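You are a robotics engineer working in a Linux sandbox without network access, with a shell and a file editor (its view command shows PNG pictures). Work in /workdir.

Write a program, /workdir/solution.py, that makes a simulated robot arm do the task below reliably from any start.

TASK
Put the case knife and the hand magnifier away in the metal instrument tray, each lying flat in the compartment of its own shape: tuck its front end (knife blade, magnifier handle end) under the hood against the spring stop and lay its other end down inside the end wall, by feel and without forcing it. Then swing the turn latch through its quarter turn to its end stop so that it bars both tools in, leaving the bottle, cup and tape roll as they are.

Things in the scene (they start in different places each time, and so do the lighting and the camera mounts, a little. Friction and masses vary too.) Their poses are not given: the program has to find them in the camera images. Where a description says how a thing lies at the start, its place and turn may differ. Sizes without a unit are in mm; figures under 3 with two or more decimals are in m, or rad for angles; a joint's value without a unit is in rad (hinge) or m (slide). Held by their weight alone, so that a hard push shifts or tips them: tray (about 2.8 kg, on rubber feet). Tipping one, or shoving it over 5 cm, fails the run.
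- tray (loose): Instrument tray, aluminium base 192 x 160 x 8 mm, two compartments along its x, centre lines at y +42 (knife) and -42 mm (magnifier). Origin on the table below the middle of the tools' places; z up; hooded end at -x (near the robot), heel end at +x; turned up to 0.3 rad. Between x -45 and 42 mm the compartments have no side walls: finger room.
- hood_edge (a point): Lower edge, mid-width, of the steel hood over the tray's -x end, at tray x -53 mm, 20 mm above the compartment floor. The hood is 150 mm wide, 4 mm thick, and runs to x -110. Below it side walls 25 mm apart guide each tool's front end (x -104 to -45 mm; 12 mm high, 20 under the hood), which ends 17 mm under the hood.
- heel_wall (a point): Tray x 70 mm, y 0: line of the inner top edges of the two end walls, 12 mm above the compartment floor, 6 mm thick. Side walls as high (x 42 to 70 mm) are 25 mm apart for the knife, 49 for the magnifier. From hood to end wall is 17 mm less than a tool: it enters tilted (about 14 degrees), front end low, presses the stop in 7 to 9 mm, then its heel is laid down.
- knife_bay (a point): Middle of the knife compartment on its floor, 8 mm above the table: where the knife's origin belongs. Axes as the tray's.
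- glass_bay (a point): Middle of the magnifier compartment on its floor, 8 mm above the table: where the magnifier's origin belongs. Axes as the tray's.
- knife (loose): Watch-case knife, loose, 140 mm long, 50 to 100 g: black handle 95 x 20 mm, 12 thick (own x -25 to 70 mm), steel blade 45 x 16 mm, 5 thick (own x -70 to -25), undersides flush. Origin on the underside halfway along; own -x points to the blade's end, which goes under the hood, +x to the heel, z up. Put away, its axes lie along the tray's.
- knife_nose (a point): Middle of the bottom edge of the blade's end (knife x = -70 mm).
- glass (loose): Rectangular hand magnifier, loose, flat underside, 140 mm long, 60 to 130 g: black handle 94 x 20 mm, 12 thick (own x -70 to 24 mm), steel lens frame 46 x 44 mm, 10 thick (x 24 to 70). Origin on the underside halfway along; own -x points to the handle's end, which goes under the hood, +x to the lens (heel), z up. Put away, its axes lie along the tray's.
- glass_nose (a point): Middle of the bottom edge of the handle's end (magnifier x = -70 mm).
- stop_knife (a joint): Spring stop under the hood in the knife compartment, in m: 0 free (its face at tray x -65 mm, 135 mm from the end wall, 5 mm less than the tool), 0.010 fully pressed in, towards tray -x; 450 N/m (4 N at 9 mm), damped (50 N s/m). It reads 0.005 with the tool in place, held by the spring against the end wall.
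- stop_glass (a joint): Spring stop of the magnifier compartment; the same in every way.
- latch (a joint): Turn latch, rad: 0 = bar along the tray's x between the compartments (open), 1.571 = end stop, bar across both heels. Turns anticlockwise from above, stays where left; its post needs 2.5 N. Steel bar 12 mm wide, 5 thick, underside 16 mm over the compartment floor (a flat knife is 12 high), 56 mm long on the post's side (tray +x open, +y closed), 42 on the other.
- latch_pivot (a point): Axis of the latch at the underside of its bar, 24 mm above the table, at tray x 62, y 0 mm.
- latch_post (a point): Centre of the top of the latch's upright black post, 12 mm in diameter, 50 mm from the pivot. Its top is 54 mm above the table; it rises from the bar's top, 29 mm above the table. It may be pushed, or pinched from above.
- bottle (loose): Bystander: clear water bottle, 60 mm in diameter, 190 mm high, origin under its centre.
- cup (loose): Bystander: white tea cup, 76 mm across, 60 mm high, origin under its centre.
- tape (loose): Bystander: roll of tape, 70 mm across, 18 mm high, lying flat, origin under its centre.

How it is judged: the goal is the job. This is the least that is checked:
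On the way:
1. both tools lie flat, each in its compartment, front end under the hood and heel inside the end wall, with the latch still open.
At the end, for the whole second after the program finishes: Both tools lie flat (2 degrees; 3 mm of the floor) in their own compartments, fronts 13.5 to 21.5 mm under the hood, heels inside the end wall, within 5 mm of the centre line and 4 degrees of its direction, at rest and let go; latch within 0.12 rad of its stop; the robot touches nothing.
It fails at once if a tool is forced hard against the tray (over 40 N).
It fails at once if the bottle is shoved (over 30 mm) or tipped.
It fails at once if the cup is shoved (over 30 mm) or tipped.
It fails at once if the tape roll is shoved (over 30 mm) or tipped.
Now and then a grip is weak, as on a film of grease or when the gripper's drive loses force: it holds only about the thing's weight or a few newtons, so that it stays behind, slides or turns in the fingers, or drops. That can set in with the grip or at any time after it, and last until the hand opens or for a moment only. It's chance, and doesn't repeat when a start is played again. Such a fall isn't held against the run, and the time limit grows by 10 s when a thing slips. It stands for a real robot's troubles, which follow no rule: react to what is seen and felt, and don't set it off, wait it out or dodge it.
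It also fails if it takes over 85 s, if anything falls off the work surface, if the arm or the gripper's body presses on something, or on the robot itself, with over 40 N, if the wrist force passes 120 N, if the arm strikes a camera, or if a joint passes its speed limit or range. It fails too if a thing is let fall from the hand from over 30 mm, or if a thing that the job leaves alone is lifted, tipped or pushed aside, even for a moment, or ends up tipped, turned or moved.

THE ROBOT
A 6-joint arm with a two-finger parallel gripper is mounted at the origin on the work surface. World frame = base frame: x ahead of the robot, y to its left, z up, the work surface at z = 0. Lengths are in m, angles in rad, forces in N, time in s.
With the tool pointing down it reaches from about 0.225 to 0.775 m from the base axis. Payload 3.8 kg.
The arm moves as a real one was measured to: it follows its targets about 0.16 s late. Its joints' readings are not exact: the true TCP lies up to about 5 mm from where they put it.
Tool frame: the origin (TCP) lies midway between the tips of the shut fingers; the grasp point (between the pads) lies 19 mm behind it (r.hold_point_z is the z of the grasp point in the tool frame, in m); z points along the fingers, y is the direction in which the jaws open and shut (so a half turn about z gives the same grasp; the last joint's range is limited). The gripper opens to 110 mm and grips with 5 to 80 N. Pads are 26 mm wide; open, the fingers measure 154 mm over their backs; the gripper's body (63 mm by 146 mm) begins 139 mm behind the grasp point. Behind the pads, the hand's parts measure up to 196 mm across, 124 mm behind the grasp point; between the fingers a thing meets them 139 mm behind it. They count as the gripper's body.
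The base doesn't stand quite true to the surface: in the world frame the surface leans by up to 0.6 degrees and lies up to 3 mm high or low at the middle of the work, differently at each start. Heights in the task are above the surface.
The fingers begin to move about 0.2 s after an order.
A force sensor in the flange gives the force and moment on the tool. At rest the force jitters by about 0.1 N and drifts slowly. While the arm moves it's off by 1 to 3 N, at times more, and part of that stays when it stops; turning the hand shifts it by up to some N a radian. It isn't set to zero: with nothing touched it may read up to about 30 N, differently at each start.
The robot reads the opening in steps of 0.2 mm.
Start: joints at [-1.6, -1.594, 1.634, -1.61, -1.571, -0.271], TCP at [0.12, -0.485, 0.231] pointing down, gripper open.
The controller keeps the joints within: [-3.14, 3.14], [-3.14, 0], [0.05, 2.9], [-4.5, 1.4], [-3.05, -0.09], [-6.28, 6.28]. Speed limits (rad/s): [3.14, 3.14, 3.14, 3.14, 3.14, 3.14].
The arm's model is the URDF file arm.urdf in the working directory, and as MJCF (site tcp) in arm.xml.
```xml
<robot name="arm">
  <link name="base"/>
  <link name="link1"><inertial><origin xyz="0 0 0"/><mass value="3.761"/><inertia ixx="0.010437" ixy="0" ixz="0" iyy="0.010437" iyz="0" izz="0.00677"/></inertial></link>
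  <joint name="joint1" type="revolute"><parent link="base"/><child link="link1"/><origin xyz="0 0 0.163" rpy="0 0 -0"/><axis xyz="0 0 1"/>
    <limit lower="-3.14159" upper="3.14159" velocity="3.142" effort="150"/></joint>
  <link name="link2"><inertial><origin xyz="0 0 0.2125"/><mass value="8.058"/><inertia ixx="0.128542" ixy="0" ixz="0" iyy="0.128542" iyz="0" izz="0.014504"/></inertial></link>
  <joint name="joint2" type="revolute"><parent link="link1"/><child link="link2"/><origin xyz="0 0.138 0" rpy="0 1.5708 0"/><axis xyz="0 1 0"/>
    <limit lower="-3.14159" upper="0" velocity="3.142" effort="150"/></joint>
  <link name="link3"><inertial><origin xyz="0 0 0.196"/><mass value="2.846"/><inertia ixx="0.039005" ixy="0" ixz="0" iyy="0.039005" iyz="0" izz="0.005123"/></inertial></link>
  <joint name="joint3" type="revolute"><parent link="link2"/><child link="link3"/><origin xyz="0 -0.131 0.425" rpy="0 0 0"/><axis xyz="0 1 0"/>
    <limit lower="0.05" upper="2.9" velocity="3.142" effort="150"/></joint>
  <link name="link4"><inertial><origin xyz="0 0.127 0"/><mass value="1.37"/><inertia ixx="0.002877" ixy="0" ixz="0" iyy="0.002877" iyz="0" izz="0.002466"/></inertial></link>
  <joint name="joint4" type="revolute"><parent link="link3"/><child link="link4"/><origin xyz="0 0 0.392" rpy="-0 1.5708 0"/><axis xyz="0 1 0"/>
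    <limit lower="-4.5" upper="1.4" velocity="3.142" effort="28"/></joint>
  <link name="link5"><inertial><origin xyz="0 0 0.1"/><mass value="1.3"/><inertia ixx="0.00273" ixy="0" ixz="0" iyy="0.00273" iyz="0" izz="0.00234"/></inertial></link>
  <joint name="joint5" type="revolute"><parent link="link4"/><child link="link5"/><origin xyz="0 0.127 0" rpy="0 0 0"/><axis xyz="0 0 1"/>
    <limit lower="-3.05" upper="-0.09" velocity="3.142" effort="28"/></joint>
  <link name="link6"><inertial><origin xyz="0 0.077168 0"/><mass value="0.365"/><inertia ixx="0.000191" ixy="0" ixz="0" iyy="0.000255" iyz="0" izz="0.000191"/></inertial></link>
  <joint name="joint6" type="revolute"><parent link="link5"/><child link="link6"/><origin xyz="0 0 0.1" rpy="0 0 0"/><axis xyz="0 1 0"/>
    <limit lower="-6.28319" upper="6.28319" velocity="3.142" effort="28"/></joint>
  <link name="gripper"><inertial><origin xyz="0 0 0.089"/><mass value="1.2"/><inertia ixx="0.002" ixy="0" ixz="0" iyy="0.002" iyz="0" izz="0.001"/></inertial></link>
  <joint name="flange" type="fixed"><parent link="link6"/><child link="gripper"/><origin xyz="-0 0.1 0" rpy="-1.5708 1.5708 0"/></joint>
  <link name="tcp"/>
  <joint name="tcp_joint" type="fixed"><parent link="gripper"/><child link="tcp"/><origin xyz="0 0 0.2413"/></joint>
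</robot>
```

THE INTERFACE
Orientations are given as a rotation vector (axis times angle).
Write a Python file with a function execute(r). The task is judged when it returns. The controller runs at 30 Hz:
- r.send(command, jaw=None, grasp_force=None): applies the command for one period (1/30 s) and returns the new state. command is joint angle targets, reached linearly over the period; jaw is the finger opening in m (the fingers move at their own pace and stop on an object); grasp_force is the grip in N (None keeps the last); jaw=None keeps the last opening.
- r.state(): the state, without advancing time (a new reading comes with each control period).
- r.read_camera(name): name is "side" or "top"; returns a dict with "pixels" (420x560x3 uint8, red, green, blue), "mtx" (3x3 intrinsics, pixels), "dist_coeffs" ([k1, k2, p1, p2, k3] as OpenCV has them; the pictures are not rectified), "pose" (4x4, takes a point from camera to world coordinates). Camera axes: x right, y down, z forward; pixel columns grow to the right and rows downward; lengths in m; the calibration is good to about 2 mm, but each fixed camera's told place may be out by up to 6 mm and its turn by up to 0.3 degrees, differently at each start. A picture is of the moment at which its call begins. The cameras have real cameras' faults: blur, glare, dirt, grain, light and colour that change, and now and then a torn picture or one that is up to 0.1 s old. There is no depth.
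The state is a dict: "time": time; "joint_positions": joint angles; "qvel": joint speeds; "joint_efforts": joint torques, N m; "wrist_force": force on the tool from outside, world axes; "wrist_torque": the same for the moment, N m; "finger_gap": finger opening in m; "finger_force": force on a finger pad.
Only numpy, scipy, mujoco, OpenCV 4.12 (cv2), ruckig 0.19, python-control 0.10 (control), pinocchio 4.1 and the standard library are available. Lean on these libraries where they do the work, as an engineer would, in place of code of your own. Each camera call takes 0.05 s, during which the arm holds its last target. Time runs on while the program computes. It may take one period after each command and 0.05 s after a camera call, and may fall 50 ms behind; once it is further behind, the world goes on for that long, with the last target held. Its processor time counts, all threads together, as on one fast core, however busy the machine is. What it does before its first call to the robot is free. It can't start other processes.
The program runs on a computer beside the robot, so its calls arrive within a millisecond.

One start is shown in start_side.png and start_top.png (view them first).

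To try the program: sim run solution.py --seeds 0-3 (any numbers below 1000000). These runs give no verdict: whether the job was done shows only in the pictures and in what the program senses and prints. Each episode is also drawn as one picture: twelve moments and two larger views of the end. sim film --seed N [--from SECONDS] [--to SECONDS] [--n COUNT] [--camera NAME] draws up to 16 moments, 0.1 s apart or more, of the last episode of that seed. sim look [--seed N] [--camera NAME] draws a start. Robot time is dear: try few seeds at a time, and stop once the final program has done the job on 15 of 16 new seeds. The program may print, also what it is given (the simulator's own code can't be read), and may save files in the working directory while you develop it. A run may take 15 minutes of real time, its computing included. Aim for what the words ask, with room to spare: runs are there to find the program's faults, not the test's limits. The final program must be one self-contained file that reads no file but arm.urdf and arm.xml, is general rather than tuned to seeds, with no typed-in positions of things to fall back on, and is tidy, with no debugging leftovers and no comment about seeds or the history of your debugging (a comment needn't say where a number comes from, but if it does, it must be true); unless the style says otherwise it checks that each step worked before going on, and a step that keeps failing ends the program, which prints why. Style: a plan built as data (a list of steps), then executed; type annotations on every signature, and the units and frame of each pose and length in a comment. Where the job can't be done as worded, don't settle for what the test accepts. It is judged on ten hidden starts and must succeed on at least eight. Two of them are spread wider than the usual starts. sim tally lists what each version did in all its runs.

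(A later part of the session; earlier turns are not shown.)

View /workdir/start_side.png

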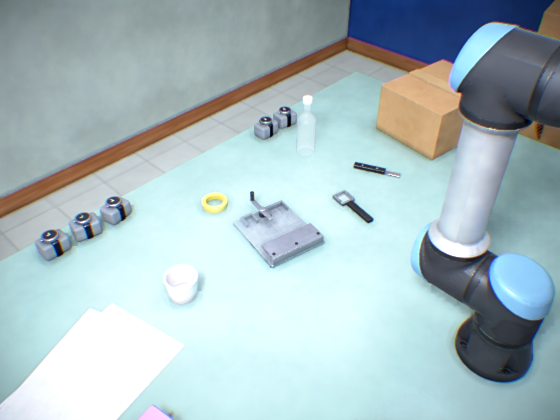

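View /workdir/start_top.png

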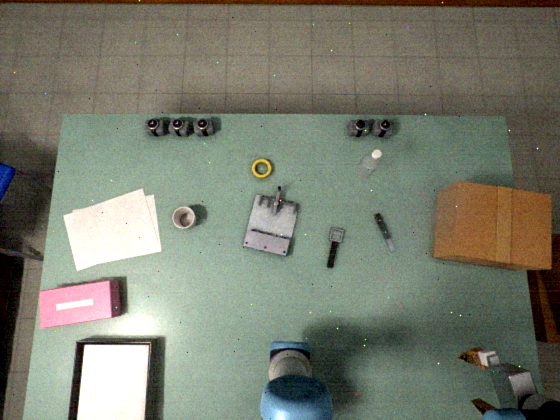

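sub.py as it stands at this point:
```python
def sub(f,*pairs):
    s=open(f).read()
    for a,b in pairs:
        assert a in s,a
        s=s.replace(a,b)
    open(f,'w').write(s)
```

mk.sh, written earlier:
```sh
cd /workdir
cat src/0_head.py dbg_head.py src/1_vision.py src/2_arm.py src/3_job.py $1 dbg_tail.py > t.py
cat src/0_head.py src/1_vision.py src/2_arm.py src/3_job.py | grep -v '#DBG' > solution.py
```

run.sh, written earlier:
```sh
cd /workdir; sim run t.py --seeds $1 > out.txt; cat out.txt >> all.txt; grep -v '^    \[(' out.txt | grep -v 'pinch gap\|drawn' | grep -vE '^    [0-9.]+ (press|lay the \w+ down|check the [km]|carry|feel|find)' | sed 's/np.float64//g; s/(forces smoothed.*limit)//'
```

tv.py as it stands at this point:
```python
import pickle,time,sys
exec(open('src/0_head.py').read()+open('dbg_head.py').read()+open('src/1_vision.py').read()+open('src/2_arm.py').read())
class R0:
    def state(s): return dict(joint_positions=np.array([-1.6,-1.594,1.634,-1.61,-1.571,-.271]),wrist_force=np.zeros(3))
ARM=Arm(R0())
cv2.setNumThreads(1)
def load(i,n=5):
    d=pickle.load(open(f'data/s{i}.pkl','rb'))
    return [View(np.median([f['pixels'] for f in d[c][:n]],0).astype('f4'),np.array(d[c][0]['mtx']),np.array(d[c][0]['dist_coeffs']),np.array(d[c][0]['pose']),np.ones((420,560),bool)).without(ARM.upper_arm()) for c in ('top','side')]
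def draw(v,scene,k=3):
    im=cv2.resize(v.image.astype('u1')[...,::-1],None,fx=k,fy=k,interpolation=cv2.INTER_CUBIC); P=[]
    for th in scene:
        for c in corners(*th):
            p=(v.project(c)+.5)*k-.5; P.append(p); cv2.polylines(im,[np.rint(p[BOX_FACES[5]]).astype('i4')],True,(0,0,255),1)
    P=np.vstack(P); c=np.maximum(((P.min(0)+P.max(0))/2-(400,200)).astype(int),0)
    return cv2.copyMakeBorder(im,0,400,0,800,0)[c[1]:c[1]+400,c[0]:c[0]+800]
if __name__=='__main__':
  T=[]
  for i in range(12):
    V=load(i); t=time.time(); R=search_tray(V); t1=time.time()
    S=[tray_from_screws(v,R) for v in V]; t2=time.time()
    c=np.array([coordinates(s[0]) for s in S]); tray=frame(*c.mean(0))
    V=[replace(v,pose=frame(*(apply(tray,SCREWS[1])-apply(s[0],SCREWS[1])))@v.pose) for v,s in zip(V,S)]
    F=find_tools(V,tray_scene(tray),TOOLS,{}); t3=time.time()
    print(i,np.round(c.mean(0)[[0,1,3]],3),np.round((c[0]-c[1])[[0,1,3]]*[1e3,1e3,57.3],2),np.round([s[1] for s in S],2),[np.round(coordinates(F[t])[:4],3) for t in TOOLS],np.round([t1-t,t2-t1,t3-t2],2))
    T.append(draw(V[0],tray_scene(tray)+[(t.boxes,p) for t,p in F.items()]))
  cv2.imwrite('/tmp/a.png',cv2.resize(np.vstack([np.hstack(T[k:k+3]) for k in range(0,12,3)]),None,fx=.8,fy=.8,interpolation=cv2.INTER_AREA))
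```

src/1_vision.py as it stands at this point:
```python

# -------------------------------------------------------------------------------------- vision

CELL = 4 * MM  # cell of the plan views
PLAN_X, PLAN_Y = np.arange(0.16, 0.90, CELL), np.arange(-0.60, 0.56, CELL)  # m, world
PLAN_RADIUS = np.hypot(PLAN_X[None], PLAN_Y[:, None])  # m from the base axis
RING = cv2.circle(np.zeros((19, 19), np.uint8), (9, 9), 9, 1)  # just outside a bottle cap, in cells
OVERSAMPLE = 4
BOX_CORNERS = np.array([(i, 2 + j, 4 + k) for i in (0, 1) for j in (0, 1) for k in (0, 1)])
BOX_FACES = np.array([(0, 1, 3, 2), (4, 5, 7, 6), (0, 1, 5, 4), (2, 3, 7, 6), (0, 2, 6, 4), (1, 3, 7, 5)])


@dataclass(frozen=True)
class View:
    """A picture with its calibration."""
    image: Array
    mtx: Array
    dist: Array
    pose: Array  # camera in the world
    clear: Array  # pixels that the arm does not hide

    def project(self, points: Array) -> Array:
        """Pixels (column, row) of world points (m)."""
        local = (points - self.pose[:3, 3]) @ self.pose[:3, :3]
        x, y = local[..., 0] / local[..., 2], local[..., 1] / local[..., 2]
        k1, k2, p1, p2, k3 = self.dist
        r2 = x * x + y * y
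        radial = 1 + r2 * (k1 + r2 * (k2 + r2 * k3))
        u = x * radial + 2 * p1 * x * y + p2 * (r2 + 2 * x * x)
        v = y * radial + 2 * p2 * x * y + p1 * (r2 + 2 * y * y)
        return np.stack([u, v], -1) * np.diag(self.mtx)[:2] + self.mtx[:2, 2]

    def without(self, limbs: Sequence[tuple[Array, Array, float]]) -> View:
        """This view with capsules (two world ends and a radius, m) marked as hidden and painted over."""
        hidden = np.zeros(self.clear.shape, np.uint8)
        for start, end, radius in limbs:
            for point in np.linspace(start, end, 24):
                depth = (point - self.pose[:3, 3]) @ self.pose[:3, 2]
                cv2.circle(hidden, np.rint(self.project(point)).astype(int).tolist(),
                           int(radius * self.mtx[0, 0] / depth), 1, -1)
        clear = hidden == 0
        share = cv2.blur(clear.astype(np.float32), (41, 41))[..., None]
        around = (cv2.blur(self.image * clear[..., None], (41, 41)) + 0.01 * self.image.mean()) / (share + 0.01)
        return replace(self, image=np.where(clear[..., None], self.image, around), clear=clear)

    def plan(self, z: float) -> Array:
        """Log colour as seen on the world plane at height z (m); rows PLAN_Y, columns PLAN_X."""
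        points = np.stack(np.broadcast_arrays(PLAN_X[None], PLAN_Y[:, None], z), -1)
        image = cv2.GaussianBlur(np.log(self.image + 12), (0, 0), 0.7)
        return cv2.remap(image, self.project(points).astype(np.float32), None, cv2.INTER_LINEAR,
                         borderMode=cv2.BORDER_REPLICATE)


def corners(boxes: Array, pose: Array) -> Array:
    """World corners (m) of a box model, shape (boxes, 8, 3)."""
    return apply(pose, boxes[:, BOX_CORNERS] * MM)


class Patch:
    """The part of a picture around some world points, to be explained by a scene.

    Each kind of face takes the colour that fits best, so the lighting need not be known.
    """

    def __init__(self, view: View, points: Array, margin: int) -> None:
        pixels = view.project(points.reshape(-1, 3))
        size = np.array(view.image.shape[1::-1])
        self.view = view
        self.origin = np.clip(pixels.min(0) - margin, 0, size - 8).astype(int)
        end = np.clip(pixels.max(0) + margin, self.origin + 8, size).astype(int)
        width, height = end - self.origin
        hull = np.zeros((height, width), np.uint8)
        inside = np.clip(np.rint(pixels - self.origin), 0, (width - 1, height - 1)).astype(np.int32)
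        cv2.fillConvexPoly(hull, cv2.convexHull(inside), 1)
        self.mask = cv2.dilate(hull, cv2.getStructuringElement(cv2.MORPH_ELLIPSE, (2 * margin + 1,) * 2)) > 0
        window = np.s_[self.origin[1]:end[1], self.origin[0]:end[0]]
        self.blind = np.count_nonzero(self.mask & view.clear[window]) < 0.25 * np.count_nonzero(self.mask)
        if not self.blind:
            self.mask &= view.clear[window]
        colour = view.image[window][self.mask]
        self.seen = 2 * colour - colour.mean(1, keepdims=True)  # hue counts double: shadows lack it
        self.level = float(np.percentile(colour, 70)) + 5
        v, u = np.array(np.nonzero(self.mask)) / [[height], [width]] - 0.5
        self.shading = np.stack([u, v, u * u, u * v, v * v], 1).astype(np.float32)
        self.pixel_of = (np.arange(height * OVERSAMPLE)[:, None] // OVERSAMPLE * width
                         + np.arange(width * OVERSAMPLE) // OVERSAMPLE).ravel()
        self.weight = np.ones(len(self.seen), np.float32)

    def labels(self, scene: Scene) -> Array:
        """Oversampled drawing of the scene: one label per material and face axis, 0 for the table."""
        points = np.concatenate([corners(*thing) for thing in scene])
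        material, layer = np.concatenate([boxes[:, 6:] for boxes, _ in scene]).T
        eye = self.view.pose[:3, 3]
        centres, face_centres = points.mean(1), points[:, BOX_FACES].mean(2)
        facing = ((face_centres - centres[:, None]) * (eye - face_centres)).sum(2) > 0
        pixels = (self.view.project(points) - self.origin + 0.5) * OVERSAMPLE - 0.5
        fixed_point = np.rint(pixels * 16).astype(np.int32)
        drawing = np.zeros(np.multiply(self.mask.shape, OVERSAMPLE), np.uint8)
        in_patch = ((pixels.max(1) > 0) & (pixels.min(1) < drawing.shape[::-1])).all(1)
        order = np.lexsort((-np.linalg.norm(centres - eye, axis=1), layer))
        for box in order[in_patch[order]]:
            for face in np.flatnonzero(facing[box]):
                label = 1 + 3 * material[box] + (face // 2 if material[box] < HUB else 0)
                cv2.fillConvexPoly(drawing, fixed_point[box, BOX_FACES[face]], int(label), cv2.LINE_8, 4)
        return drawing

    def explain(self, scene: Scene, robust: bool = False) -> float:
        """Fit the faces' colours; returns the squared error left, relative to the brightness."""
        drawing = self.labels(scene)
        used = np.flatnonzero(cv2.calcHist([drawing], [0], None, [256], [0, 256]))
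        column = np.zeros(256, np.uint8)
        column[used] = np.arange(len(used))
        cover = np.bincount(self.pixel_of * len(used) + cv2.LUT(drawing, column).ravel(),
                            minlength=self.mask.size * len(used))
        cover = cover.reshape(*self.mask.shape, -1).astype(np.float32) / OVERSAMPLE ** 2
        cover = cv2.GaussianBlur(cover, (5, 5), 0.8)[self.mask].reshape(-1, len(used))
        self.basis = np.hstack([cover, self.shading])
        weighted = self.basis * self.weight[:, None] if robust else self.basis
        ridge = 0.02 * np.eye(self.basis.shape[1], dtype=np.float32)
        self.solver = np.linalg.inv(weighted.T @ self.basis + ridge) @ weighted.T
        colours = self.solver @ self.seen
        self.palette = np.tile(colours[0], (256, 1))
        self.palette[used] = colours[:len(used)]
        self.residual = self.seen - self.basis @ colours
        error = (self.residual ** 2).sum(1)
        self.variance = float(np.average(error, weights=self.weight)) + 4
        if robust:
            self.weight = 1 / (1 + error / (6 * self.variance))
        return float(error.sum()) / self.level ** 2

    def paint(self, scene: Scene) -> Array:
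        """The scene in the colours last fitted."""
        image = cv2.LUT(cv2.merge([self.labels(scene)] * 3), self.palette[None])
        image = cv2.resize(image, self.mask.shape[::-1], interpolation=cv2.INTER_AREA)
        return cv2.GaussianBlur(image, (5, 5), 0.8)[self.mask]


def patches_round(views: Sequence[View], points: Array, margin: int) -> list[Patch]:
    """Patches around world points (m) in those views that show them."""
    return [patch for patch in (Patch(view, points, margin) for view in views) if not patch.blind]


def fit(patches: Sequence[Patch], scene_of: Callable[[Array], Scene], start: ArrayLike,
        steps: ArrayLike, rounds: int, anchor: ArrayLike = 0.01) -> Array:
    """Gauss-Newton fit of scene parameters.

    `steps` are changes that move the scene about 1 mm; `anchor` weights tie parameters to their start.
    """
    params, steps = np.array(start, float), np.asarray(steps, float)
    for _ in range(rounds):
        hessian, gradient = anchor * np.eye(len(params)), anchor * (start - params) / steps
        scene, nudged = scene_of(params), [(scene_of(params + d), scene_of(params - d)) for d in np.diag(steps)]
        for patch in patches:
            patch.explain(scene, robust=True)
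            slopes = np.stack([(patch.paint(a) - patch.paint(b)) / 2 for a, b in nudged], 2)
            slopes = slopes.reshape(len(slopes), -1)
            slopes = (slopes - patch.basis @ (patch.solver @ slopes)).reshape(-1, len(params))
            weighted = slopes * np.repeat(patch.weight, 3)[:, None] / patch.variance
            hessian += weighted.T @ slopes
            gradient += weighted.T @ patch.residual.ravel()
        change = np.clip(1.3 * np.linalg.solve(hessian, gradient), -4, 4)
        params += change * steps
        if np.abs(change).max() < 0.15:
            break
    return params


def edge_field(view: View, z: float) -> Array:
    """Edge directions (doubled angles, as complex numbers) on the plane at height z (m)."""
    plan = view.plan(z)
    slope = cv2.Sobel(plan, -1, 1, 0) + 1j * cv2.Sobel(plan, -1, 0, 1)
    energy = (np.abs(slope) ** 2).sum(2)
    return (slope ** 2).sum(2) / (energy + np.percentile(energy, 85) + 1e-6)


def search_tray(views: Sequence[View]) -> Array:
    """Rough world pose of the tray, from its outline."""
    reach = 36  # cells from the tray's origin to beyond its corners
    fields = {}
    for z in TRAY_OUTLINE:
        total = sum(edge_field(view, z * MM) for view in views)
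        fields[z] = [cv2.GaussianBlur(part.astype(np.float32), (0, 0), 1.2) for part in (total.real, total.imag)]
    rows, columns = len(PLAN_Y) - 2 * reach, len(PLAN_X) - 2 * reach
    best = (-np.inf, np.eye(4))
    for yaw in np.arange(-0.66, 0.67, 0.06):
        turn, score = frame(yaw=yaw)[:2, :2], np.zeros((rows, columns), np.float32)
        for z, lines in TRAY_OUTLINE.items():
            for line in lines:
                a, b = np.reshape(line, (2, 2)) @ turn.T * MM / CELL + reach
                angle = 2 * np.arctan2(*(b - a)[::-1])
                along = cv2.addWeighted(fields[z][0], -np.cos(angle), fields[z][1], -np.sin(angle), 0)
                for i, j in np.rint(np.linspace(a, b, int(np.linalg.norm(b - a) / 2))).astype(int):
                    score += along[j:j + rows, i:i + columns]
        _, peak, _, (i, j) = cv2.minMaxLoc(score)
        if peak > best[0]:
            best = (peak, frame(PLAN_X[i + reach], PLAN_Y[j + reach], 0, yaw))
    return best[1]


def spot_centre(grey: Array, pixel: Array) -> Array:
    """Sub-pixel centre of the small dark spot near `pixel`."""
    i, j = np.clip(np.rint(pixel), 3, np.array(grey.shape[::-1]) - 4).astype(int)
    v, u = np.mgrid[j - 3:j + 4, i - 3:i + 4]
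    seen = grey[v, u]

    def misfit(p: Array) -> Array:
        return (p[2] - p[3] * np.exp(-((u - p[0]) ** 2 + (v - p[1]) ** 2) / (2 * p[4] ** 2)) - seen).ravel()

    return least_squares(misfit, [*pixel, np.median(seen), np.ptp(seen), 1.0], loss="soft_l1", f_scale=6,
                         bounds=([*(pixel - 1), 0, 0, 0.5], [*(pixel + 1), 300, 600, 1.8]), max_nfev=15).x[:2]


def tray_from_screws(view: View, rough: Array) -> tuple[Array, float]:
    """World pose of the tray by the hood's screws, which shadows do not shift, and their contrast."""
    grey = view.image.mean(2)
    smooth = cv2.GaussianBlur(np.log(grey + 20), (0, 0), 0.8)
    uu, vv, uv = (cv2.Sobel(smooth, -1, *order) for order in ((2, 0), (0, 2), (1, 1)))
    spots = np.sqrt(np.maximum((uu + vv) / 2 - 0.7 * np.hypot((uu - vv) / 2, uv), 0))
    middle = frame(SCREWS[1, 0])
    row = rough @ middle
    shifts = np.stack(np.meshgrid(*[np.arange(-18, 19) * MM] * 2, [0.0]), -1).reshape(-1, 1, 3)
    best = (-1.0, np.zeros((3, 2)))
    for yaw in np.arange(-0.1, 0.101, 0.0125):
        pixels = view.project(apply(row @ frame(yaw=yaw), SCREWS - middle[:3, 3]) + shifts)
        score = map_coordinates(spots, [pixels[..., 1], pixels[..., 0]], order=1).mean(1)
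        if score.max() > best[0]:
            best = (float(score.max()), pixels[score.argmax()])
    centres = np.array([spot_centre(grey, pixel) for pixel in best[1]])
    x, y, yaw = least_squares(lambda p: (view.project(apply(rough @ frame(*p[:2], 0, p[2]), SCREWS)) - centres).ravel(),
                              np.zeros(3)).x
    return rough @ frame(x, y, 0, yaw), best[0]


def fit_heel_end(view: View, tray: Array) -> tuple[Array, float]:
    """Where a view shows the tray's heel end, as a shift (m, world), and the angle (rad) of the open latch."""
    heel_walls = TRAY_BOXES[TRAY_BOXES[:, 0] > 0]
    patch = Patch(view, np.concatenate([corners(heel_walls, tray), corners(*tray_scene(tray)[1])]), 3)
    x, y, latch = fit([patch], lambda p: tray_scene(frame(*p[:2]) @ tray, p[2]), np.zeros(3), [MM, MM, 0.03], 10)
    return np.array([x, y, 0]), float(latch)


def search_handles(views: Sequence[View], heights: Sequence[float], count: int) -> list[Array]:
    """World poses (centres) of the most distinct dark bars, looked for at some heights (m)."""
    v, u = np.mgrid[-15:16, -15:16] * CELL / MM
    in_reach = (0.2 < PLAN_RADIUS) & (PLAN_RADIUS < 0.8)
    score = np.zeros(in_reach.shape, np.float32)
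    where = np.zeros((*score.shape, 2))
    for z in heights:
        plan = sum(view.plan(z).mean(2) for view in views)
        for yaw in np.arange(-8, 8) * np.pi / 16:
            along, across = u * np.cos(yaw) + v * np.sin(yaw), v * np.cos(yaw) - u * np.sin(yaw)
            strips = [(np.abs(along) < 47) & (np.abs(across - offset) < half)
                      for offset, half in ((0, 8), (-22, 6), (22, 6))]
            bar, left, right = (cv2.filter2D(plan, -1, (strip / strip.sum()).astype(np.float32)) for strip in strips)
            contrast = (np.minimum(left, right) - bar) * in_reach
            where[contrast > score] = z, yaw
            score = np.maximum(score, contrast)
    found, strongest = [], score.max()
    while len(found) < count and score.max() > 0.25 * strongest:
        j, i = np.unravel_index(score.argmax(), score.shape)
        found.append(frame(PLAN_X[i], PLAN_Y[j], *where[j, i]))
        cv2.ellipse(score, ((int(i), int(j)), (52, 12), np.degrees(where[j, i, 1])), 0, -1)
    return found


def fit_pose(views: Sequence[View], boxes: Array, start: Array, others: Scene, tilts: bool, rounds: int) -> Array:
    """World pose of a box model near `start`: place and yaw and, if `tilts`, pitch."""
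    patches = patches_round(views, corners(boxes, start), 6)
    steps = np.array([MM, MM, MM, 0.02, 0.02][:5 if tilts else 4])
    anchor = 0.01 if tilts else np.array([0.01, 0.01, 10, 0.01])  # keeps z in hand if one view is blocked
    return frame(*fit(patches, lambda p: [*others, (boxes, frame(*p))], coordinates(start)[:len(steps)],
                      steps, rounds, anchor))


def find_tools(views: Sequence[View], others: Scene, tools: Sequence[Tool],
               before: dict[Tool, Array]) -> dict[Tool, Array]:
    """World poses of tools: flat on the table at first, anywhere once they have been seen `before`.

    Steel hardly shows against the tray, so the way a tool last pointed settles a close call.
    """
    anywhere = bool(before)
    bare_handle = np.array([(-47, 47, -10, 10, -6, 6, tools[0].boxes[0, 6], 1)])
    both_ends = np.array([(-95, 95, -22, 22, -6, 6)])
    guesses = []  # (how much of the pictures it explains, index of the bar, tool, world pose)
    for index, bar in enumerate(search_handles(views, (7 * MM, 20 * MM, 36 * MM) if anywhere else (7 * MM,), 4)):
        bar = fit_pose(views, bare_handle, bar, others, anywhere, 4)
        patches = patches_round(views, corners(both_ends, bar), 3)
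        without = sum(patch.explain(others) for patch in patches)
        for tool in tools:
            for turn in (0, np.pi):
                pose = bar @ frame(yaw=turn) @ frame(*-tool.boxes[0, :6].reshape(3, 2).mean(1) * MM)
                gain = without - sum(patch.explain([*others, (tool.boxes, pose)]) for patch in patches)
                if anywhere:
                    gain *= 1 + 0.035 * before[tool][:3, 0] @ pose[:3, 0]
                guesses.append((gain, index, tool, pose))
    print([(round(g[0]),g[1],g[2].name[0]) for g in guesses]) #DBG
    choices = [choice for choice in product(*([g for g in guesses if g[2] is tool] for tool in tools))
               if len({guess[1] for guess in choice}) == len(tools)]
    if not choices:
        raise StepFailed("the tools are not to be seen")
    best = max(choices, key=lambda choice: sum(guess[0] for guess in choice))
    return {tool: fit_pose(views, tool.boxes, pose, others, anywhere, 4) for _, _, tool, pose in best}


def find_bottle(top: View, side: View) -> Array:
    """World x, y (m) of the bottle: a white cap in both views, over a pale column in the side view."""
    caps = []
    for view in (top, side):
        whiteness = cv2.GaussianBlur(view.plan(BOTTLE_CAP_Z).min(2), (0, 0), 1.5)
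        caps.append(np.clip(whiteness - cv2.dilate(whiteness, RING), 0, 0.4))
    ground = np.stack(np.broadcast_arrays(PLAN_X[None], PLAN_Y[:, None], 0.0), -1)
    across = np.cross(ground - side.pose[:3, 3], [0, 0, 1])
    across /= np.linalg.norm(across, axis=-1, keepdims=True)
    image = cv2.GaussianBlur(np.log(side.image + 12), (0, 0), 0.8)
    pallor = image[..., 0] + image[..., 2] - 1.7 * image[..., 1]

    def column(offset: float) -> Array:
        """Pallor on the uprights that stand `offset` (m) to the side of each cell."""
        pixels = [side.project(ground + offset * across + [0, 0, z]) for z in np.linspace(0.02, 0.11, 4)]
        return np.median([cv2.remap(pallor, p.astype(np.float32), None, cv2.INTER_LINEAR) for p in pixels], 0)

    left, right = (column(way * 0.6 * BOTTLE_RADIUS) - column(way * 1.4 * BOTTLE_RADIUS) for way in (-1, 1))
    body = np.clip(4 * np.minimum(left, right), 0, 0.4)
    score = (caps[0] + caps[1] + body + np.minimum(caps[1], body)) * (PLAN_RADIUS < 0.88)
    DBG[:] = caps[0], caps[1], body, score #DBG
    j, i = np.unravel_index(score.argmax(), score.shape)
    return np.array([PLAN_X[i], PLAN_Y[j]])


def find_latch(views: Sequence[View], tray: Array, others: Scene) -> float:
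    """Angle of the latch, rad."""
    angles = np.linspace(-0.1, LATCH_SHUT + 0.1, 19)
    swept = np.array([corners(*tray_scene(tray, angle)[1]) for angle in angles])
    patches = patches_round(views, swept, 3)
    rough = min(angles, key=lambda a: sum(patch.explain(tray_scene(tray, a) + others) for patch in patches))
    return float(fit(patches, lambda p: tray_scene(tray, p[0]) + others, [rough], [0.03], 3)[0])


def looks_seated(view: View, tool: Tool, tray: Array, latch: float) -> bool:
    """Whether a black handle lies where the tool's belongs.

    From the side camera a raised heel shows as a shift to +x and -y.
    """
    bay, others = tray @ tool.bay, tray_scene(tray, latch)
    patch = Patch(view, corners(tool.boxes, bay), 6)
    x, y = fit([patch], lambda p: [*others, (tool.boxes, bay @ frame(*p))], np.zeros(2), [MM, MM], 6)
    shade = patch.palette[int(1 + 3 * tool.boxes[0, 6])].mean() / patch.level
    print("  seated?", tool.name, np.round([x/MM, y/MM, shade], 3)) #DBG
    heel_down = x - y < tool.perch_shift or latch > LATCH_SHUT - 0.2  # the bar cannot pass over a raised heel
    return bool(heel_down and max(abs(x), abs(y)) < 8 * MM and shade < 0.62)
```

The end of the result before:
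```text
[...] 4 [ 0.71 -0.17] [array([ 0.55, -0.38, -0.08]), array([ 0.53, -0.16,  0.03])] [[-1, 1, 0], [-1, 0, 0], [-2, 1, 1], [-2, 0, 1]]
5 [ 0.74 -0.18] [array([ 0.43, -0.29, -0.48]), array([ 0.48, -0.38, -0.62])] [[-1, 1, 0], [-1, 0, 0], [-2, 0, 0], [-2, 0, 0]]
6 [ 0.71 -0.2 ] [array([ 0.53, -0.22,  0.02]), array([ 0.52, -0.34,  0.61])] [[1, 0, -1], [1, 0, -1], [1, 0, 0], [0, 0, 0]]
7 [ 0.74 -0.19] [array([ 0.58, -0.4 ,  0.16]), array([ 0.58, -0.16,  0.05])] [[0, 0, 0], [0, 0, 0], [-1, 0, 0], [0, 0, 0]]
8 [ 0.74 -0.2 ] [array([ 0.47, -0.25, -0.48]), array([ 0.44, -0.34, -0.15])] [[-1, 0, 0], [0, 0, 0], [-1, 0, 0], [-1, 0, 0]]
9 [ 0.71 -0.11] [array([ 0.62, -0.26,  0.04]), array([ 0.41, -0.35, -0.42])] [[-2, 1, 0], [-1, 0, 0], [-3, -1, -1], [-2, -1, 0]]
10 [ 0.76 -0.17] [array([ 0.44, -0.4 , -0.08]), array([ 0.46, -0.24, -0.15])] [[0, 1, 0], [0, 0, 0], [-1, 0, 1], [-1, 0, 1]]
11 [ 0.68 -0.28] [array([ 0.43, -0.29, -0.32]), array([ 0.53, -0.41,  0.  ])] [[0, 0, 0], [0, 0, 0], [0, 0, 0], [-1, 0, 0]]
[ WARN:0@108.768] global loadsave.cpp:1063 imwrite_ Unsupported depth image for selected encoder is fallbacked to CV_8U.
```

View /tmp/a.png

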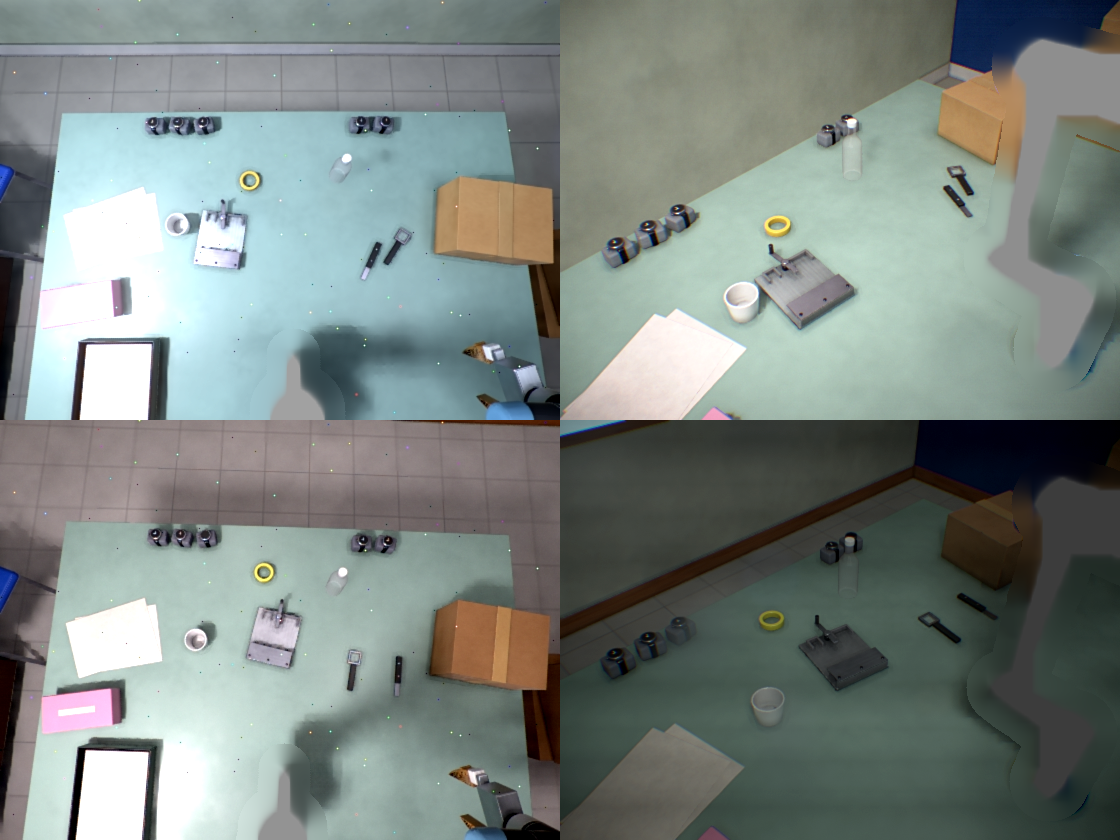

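```bash
cd /workdir; python3 - <<'E'
from sub import sub
sub('src/1_vision.py',
("    def paint(self",'''    def shade(self, boxes: Array) -> float:
        """Brightness last fitted to a model's first box, which is black, relative to the patch's."""
        return float(self.palette[int(1 + 3 * boxes[0, 6])].mean()) / self.level

    def paint(self'''),
("    shade = patch.palette[int(1 + 3 * tool.boxes[0, 6])].mean() / patch.level\n",""),
("[x/MM, y/MM, shade]","[x/MM, y/MM, patch.shade(tool.boxes)]"),
("shade < 0.62","patch.shade(tool.boxes) < BLACK_SHADE"),
("OVERSAMPLE = 4\n","BLACK_SHADE = 0.62  # a handle is darker than this share of its surroundings\nOVERSAMPLE = 4\n"),
('''    for index, bar in enumerate(search_handles(views, (7 * MM, 20 * MM, 36 * MM) if anywhere else (7 * MM,), 4)):
''','''    bars: list[Array] = []
    for bar in search_handles(views, (7 * MM, 20 * MM, 36 * MM) if anywhere else (7 * MM,), 5):
'''),
('''        without = sum''','''        for patch in patches:
            patch.explain([*others, (bare_handle, bar)])
        repeated = any(np.all(np.abs(between(other, bar)[:2, 3]) < (60 * MM, 16 * MM)) for other in bars)
        print([round(p.shade(bare_handle),2) for p in patches], repeated, end='; ') #DBG
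        if repeated or not any(patch.shade(bare_handle) < BLACK_SHADE for patch in patches):
            continue
        bars.append(bar)
        without = sum'''),
("(gain, index, tool","(gain, len(bars), tool"),("index of the bar","number of the bar"))
E
OMP_NUM_THREADS=1 python3 tv.py | grep '^\[' | cut -c1-330; sh mk.sh; sed -i "s/grep -v '^    \\\\\[('/grep -v '^    \\\\['/" run.sh; sh run.sh 100-105
```

```text
[0.13, 0.22] False; [0.17, 0.2] False; [0.25, 1.05] False; [0.33, 0.92] False; [0.62, 0.58] True; [(238, 1, 'k'), (242, 1, 'k'), (281, 1, 'm'), (226, 1, 'm'), (245, 2, 'k'), (214, 2, 'k'), (213, 2, 'm'), (214, 2, 'm'), (38, 3, 'k'), (82, 3, 'k'), (44, 3, 'm'), (38, 3, 'm'), (44, 4, 'k'), (28, 4, 'k'), (30, 4, 'm'), (30, 4, 'm')]
[0.21, 0.09] False; [0.27, 0.19] False; [0.59, 0.86] False; [0.41, 0.94] False; [(265, 1, 'k'), (240, 1, 'k'), (242, 1, 'm'), (240, 1, 'm'), (213, 2, 'k'), (216, 2, 'k'), (274, 2, 'm'), (208, 2, 'm'), (16, 3, 'k'), (10, 3, 'k'), (11, 3, 'm'), (9, 3, 'm'), (35, 4, 'k'), (63, 4, 'k'), (33, 4, 'm'), (34, 4, 'm')]
[0.05, 0.22] False; [0.02, 0.24] False; [0.27, 0.95] False; [0.21, 0.56] False; [0.3, 0.17] False; [(234, 1, 'k'), (219, 1, 'k'), (219, 1, 'm'), (216, 1, 'm'), (238, 2, 'k'), (241, 2, 'k'), (278, 2, 'm'), (226, 2, 'm'), (97, 3, 'k'), (80, 3, 'k'), (76, 3, 'm'), (64, 3, 'm'), (11, 4, 'k'), (11, 4, 'k'), (10, 4, 'm'), (11, 4, 'm')
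[0.12, 0.15] False; [0.07, 0.17] False; [0.44, 0.31] False; [0.07] False; [0.48, 0.54] True; [(284, 1, 'k'), (267, 1, 'k'), (267, 1, 'm'), (259, 1, 'm'), (267, 2, 'k'), (274, 2, 'k'), (313, 2, 'm'), (260, 2, 'm'), (43, 3, 'k'), (67, 3, 'k'), (39, 3, 'm'), (27, 3, 'm'), (63, 4, 'k'), (64, 4, 'k'), (57, 4, 'm'), (53, 4, 'm')]
[0.13, 0.05] False; [0.07, 0.06] False; [0.55, 0.48] True; [0.44, 0.36] True; [0.54, 0.37] True; [(258, 1, 'k'), (268, 1, 'k'), (319, 1, 'm'), (252, 1, 'm'), (281, 2, 'k'), (239, 2, 'k'), (241, 2, 'm'), (246, 2, 'm')]
[0.23, 0.28] False; [0.21, 0.32] False; [0.6, 0.7] False; [0.5, 0.94] False; [0.62, 0.49] True; [(172, 1, 'k'), (177, 1, 'k'), (224, 1, 'm'), (162, 1, 'm'), (215, 2, 'k'), (172, 2, 'k'), (172, 2, 'm'), (169, 2, 'm'), (24, 3, 'k'), (20, 3, 'k'), (20, 3, 'm'), (26, 3, 'm'), (58, 4, 'k'), (39, 4, 'k'), (27, 4, 'm'), (31, 4, 'm')]
[0.12, 0.16] False; [0.07, 0.2] False; [0.52, 0.54] True; [0.54, 0.57] True; [0.55, 0.49] False; [(270, 1, 'k'), (241, 1, 'k'), (242, 1, 'm'), (238, 1, 'm'), (282, 2, 'k'), (291, 2, 'k'), (309, 2, 'm'), (283, 2, 'm'), (24, 3, 'k'), (25, 3, 'k'), (26, 3, 'm'), (23, 3, 'm')]
[0.1, 0.29] False; [0.12, 0.26] False; [0.39, 0.86] False; [0.19, 0.85] False; [0.06] False; [(228, 1, 'k'), (231, 1, 'k'), (268, 1, 'm'), (222, 1, 'm'), (234, 2, 'k'), (210, 2, 'k'), (209, 2, 'm'), (209, 2, 'm'), (54, 3, 'k'), (39, 3, 'k'), (40, 3, 'm'), (43, 3, 'm'), (75, 4, 'k'), (63, 4, 'k'), (60, 4, 'm'), (63, 4, 'm'), (50,
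[0.2, 0.24] False; [0.16, 0.27] False; [0.53, 0.51] False; [0.55, 0.46] True; [0.17, 0.86] False; [(218, 1, 'k'), (226, 1, 'k'), (258, 1, 'm'), (216, 1, 'm'), (230, 2, 'k'), (209, 2, 'k'), (209, 2, 'm'), (204, 2, 'm'), (87, 3, 'k'), (92, 3, 'k'), (79, 3, 'm'), (90, 3, 'm'), (78, 4, 'k'), (50, 4, 'k'), (46, 4, 'm'), (45, 4, 'm')]
[0.28, 0.23] False; [0.42, 0.28] False; [0.47, 1.07] False; [0.71, 0.71] False; [0.7, 0.64] False; [(193, 1, 'k'), (171, 1, 'k'), (173, 1, 'm'), (175, 1, 'm'), (124, 2, 'k'), (124, 2, 'k'), (150, 2, 'm'), (121, 2, 'm'), (31, 3, 'k'), (71, 3, 'k'), (35, 3, 'm'), (30, 3, 'm')]
[0.16, 0.1] False; [0.27, 0.19] False; [0.6, 0.6] False; [0.32, 0.67] False; [0.5, 0.45] True; [(259, 1, 'k'), (227, 1, 'k'), (226, 1, 'm'), (227, 1, 'm'), (225, 2, 'k'), (228, 2, 'k'), (298, 2, 'm'), (219, 2, 'm'), (0, 3, 'k'), (-2, 3, 'k'), (-2, 3, 'm'), (1, 3, 'm'), (25, 4, 'k'), (73, 4, 'k'), (32, 4, 'm'), (25, 4, 'm')]
[0.49, 0.2] False; [0.54, 0.27] False; [0.72, 0.78] False; [0.6, 0.77] False; [0.54, 0.58] False; [(148, 1, 'k'), (153, 1, 'k'), (157, 1, 'm'), (144, 1, 'm'), (132, 2, 'k'), (126, 2, 'k'), (127, 2, 'm'), (123, 2, 'm'), (17, 3, 'k'), (15, 3, 'k'), (19, 3, 'm'), (18, 3, 'm'), (3, 4, 'k'), (6, 4, 'k'), (11, 4, 'm'), (3, 4, 'm')]
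seed 100: ran (50.98 s, 0.92 s of it while the program computed)
  peaks : {'wrist_N': 12.85, 'joint_speed': 0.76}
  printed:
      tray [ 0.563  0.112 -0.269] [ 0.69 -0.15] [array([ 0.466, -0.255, -0.   ,  0.305]), array([ 0.612, -0.305, -0.001, -0.145])]
      dz dy 0.0024387886754272375 0.00544536473027063
      dx 0.003999800364470674
    11.9 pick up the knife
      table 0.0002790701223867446
      slide False True 7.5 [ 4.2  0.1 -0.3] [-73.8   0.    1.5]
      lay True 0.08912406487357415 [-7.23400603e+01 -3.12152388e-02 -1.21360509e-01]
      tray moved [-0.   -0.14 -0.08] 0.86
      seated? knife [ 0.077 -1.222  0.337]
    27.7 pick up the magnifier
      table 0.0003810389621326845
      slide False True 9.3 [ 4.3  0.5 -0.2] [-74.2   0.    1.5]
      lay True 0.10642522995909529 [-7.40650538e+01 -4.39118649e-02 -2.68561376e-01]
      tray moved [-0.13 -0.14 -0.12] 0.84
      seated? magnifier [-0.66  -0.35   0.306]
    43.4 shut the latch
      latch True 1.6100063923218602
    48.7 check the tray
      tray moved [ 0.09 -0.14 -0.1 ] 0.84
      latch seen 1.574367855888725
      seated? knife [ 0.538 -1.399  0.331]
      seated? magnifier [-1.395  0.101  0.233]
    Both tools are put away and the latch is shut.
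    id 44524 end 49.6
seed 101: ran (50.55 s, 0.57 s of it while the program computed)
  peaks : {'wrist_N': 12.12, 'joint_speed': 0.75}
  printed:
      tray [0.558 0.086 0.056] [ 0.68 -0.17] [array([ 0.656, -0.269,  0.003, -0.044]), array([ 0.55 , -0.211,  0.001,  0.11 ])]
      dz dy 0.00029231584532702325 0.0025211307377650052
      dx 0.002919554173087202
    11.9 pick up the knife
      table 0.0031060891292333257
      slide False True 9.5 [ 4.3  0.1 -0.4] [-75.8  -0.    1.5]
      lay True 0.09258782051393186 [-7.44465014e+01 -5.45105950e-02 -2.95244464e-01]
      tray moved [-0.04  0.07 -0.01] 1.02
      seated? knife [-2.695  3.135  0.287]
    28.6 pick up the magnifier
      table 0.0012247673892904314
      slide False True 8.7 [4.4 0.3 0.1] [-73.8   0.    1.5]
      lay True 0.1315161840691002 [-7.34687874e+01 -5.39007161e-02  2.17011221e+00]
      tray moved [ 0.03  0.05 -0.03] 1.03
      seated? magnifier [-1.882  2.972  0.152]
    43.0 shut the latch
      latch True 1.6100498601974942
    48.2 check the tray
      tray moved [-0.01  0.02  0.01] 1.01
      latch seen 1.5506079685554104
      seated? knife [-1.592  3.18   0.226]
      seated? magnifier [-1.599  2.689  0.168]
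    Both tools are put away and the latch is shut.
    id 45023 end 49.2
seed 102: stopped at 25.06 s: the arm or the gripper's body pressed on something with over 40 N (25.06 s, 2.33 s of it while the program computed)
  peaks : {'wrist_N': 47.99, 'joint_speed': 0.79}
  printed:
      tray [ 0.562  0.055 -0.12 ] [0.47 0.4 ] [array([ 1.780e-01,  5.660e-01,  1.000e-03, -1.547e+00]), array([ 0.657, -0.076, -0.001,  0.024])]
      dz dy 0.0012392665781115406 -0.003013700852873752
      dx -0.0006639799134624536
    12.4 pick up the knife
      table 0.006389770628110336
    Could not pick up the knife: the fingers closed to 3 mm, not on the handle.
    18.0 look again
      tray moved [ 0.04 -0.07 -0.03] 0.81
      seated? knife [-22.468   4.161   0.979]
      seated? magnifier [-9.407  5.003  0.98 ]
      survey 0.06953427317562375 [('knife', array([-0.435,  0.438,  0.016,  1.671, -0.227,  0.   ])), ('magnifier', array([ 0.111, -0.119, -0.002,  0.152, -0.018,  0.   ]))]
    23.8 take the knife from where it fell
    Could not take the knife from where it fell: the hand cannot go on to [ 0.145 -0.062  0.172].
    24.9 look again
seed 103: ran (51.9 s, 1.02 s of it while the program computed)
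  peaks : {'wrist_N': 9.96, 'joint_speed': 0.75}
  printed:
      tray [0.472 0.162 0.218] [ 0.7  -0.18] [array([ 0.494, -0.21 ,  0.   ,  0.16 ]), array([ 0.545, -0.356,  0.   , -0.025])]
      dz dy -0.00036993578447869473 -0.008250703050539848
      dx 0.0032259760730526388
    12.1 pick up the knife
      table -9.958282334625833e-05
      slide False True 9.8 [ 4.2  0.2 -0.7] [-76.2   0.    1.5]
      lay True 0.10161721838323366 [-7.46705267e+01 -5.58444331e-02 -9.97569422e-02]
      tray moved [-0.02  0.05  0.02] 0.99
      seated? knife [-0.639 -0.939  0.232]
    28.3 pick up the magnifier
      table 0.0007433621088540625
      slide False True 10.2 [ 4.2  0.2 -0.9] [-75.   -0.    1.5]
      lay True 0.09618409222970578 [-7.50527203e+01 -7.14521838e-02 -1.11122243e-01]
      tray moved [ 0.03 -0.01  0.  ] 0.99
      seated? magnifier [-1.612  0.349  0.194]
    44.2 shut the latch
      latch True 1.6101139757577039
    49.5 check the tray
      tray moved [-0.27 -0.02  0.07] 0.98
      latch seen 1.5707203303057993
      seated? knife [-1.356 -1.016  0.232]
      seated? magnifier [-2.362  0.302  0.187]
    Both tools are put away and the latch is shut.
    id 59775 end 50.4
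seed 104: ran (50.4 s, 0.45 s of it while the program computed)
  peaks : {'wrist_N': 13.08, 'joint_speed': 0.75}
  printed:
      tray [ 0.494  0.09  -0.223] [ 0.77 -0.24] [array([ 0.565, -0.217, -0.001, -0.203]), array([ 0.563, -0.326, -0.   ,  0.07 ])]
      dz dy 0.0027540327155643404 0.0008093627259430913
      dx 0.00864804051860224
    11.3 pick up the knife
      table -0.0016058571071423202
      slide False True 10.2 [ 4.2  0.2 -0.1] [-76.6   0.    1.5]
      lay True 0.10098464857666661 [-7.50486708e+01 -6.01037017e-03 -7.16410659e-02]
      tray moved [ 0.06 -0.35 -0.2 ] 0.81
      seated? knife [-1.034  0.696  0.322]
    27.4 pick up the magnifier
      table -0.001893021248830069
      slide False True 9.3 [4.4 0.4 0.2] [-74.2   0.    1.5]
      lay True 0.09617639277291917 [-7.42039320e+01 -4.43540707e-02 -5.22174245e-01]
      tray moved [-0.15 -0.05 -0.09] 0.8
      seated? magnifier [-1.425  0.944  0.267]
    42.8 shut the latch
      latch True 1.6146173667753791
    48.1 check the tray
      tray moved [ 0.03 -0.19 -0.1 ] 0.8
      latch seen 1.5758064481745486
      seated? knife [-0.308  0.923  0.265]
      seated? magnifier [-0.984  0.84   0.207]
    Both tools are put away and the latch is shut.
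    id 99125 end 49.1
seed 105: ran (52.61 s, 1.02 s of it while the program computed)
  peaks : {'wrist_N': 11.31, 'joint_speed': 0.75}
  printed:
      tray [0.495 0.186 0.001] [ 0.73 -0.2 ] [array([ 0.547, -0.331,  0.001,  0.15 ]), array([ 0.544, -0.245,  0.001,  0.257])]
      dz dy 0.0057915927756940055 -0.0009202796974098759
      dx -0.0004329560760805151
    12.7 pick up the knife
      table 0.0005117739559506746
      slide False True 12.2 [ 4.2 -0.  -0.3] [-78.6  -0.    1.5]
      lay True 0.09471086258429676 [-7.70744869e+01 -2.39361173e-02 -1.40731166e-01]
      tray moved [0.14 0.23 0.11] 0.84
      seated? knife [-1.925  0.333  0.504]
    29.4 pick up the magnifier
      table 0.00025243049533824405
      slide False True 10.9 [ 4.3  0.  -0.5] [-75.8  -0.    1.5]
      lay True 0.11188282422821913 [-7.56471020e+01 -4.53275788e-02 -2.67675211e-01]
      tray moved [ 0.05 -0.01  0.04] 0.84
      seated? magnifier [-0.678 -0.113  0.446]
    44.9 shut the latch
      latch True 1.6192973726446656
    50.3 check the tray
      tray moved [0.05 0.18 0.1 ] 0.83
      latch seen 1.583273948825655
      seated? knife [-1.139  0.333  0.447]
      seated? magnifier [0.474 1.192 0.345]
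    Both tools are put away and the latch is shut.
    id 22066 end 51.3
6 run
```

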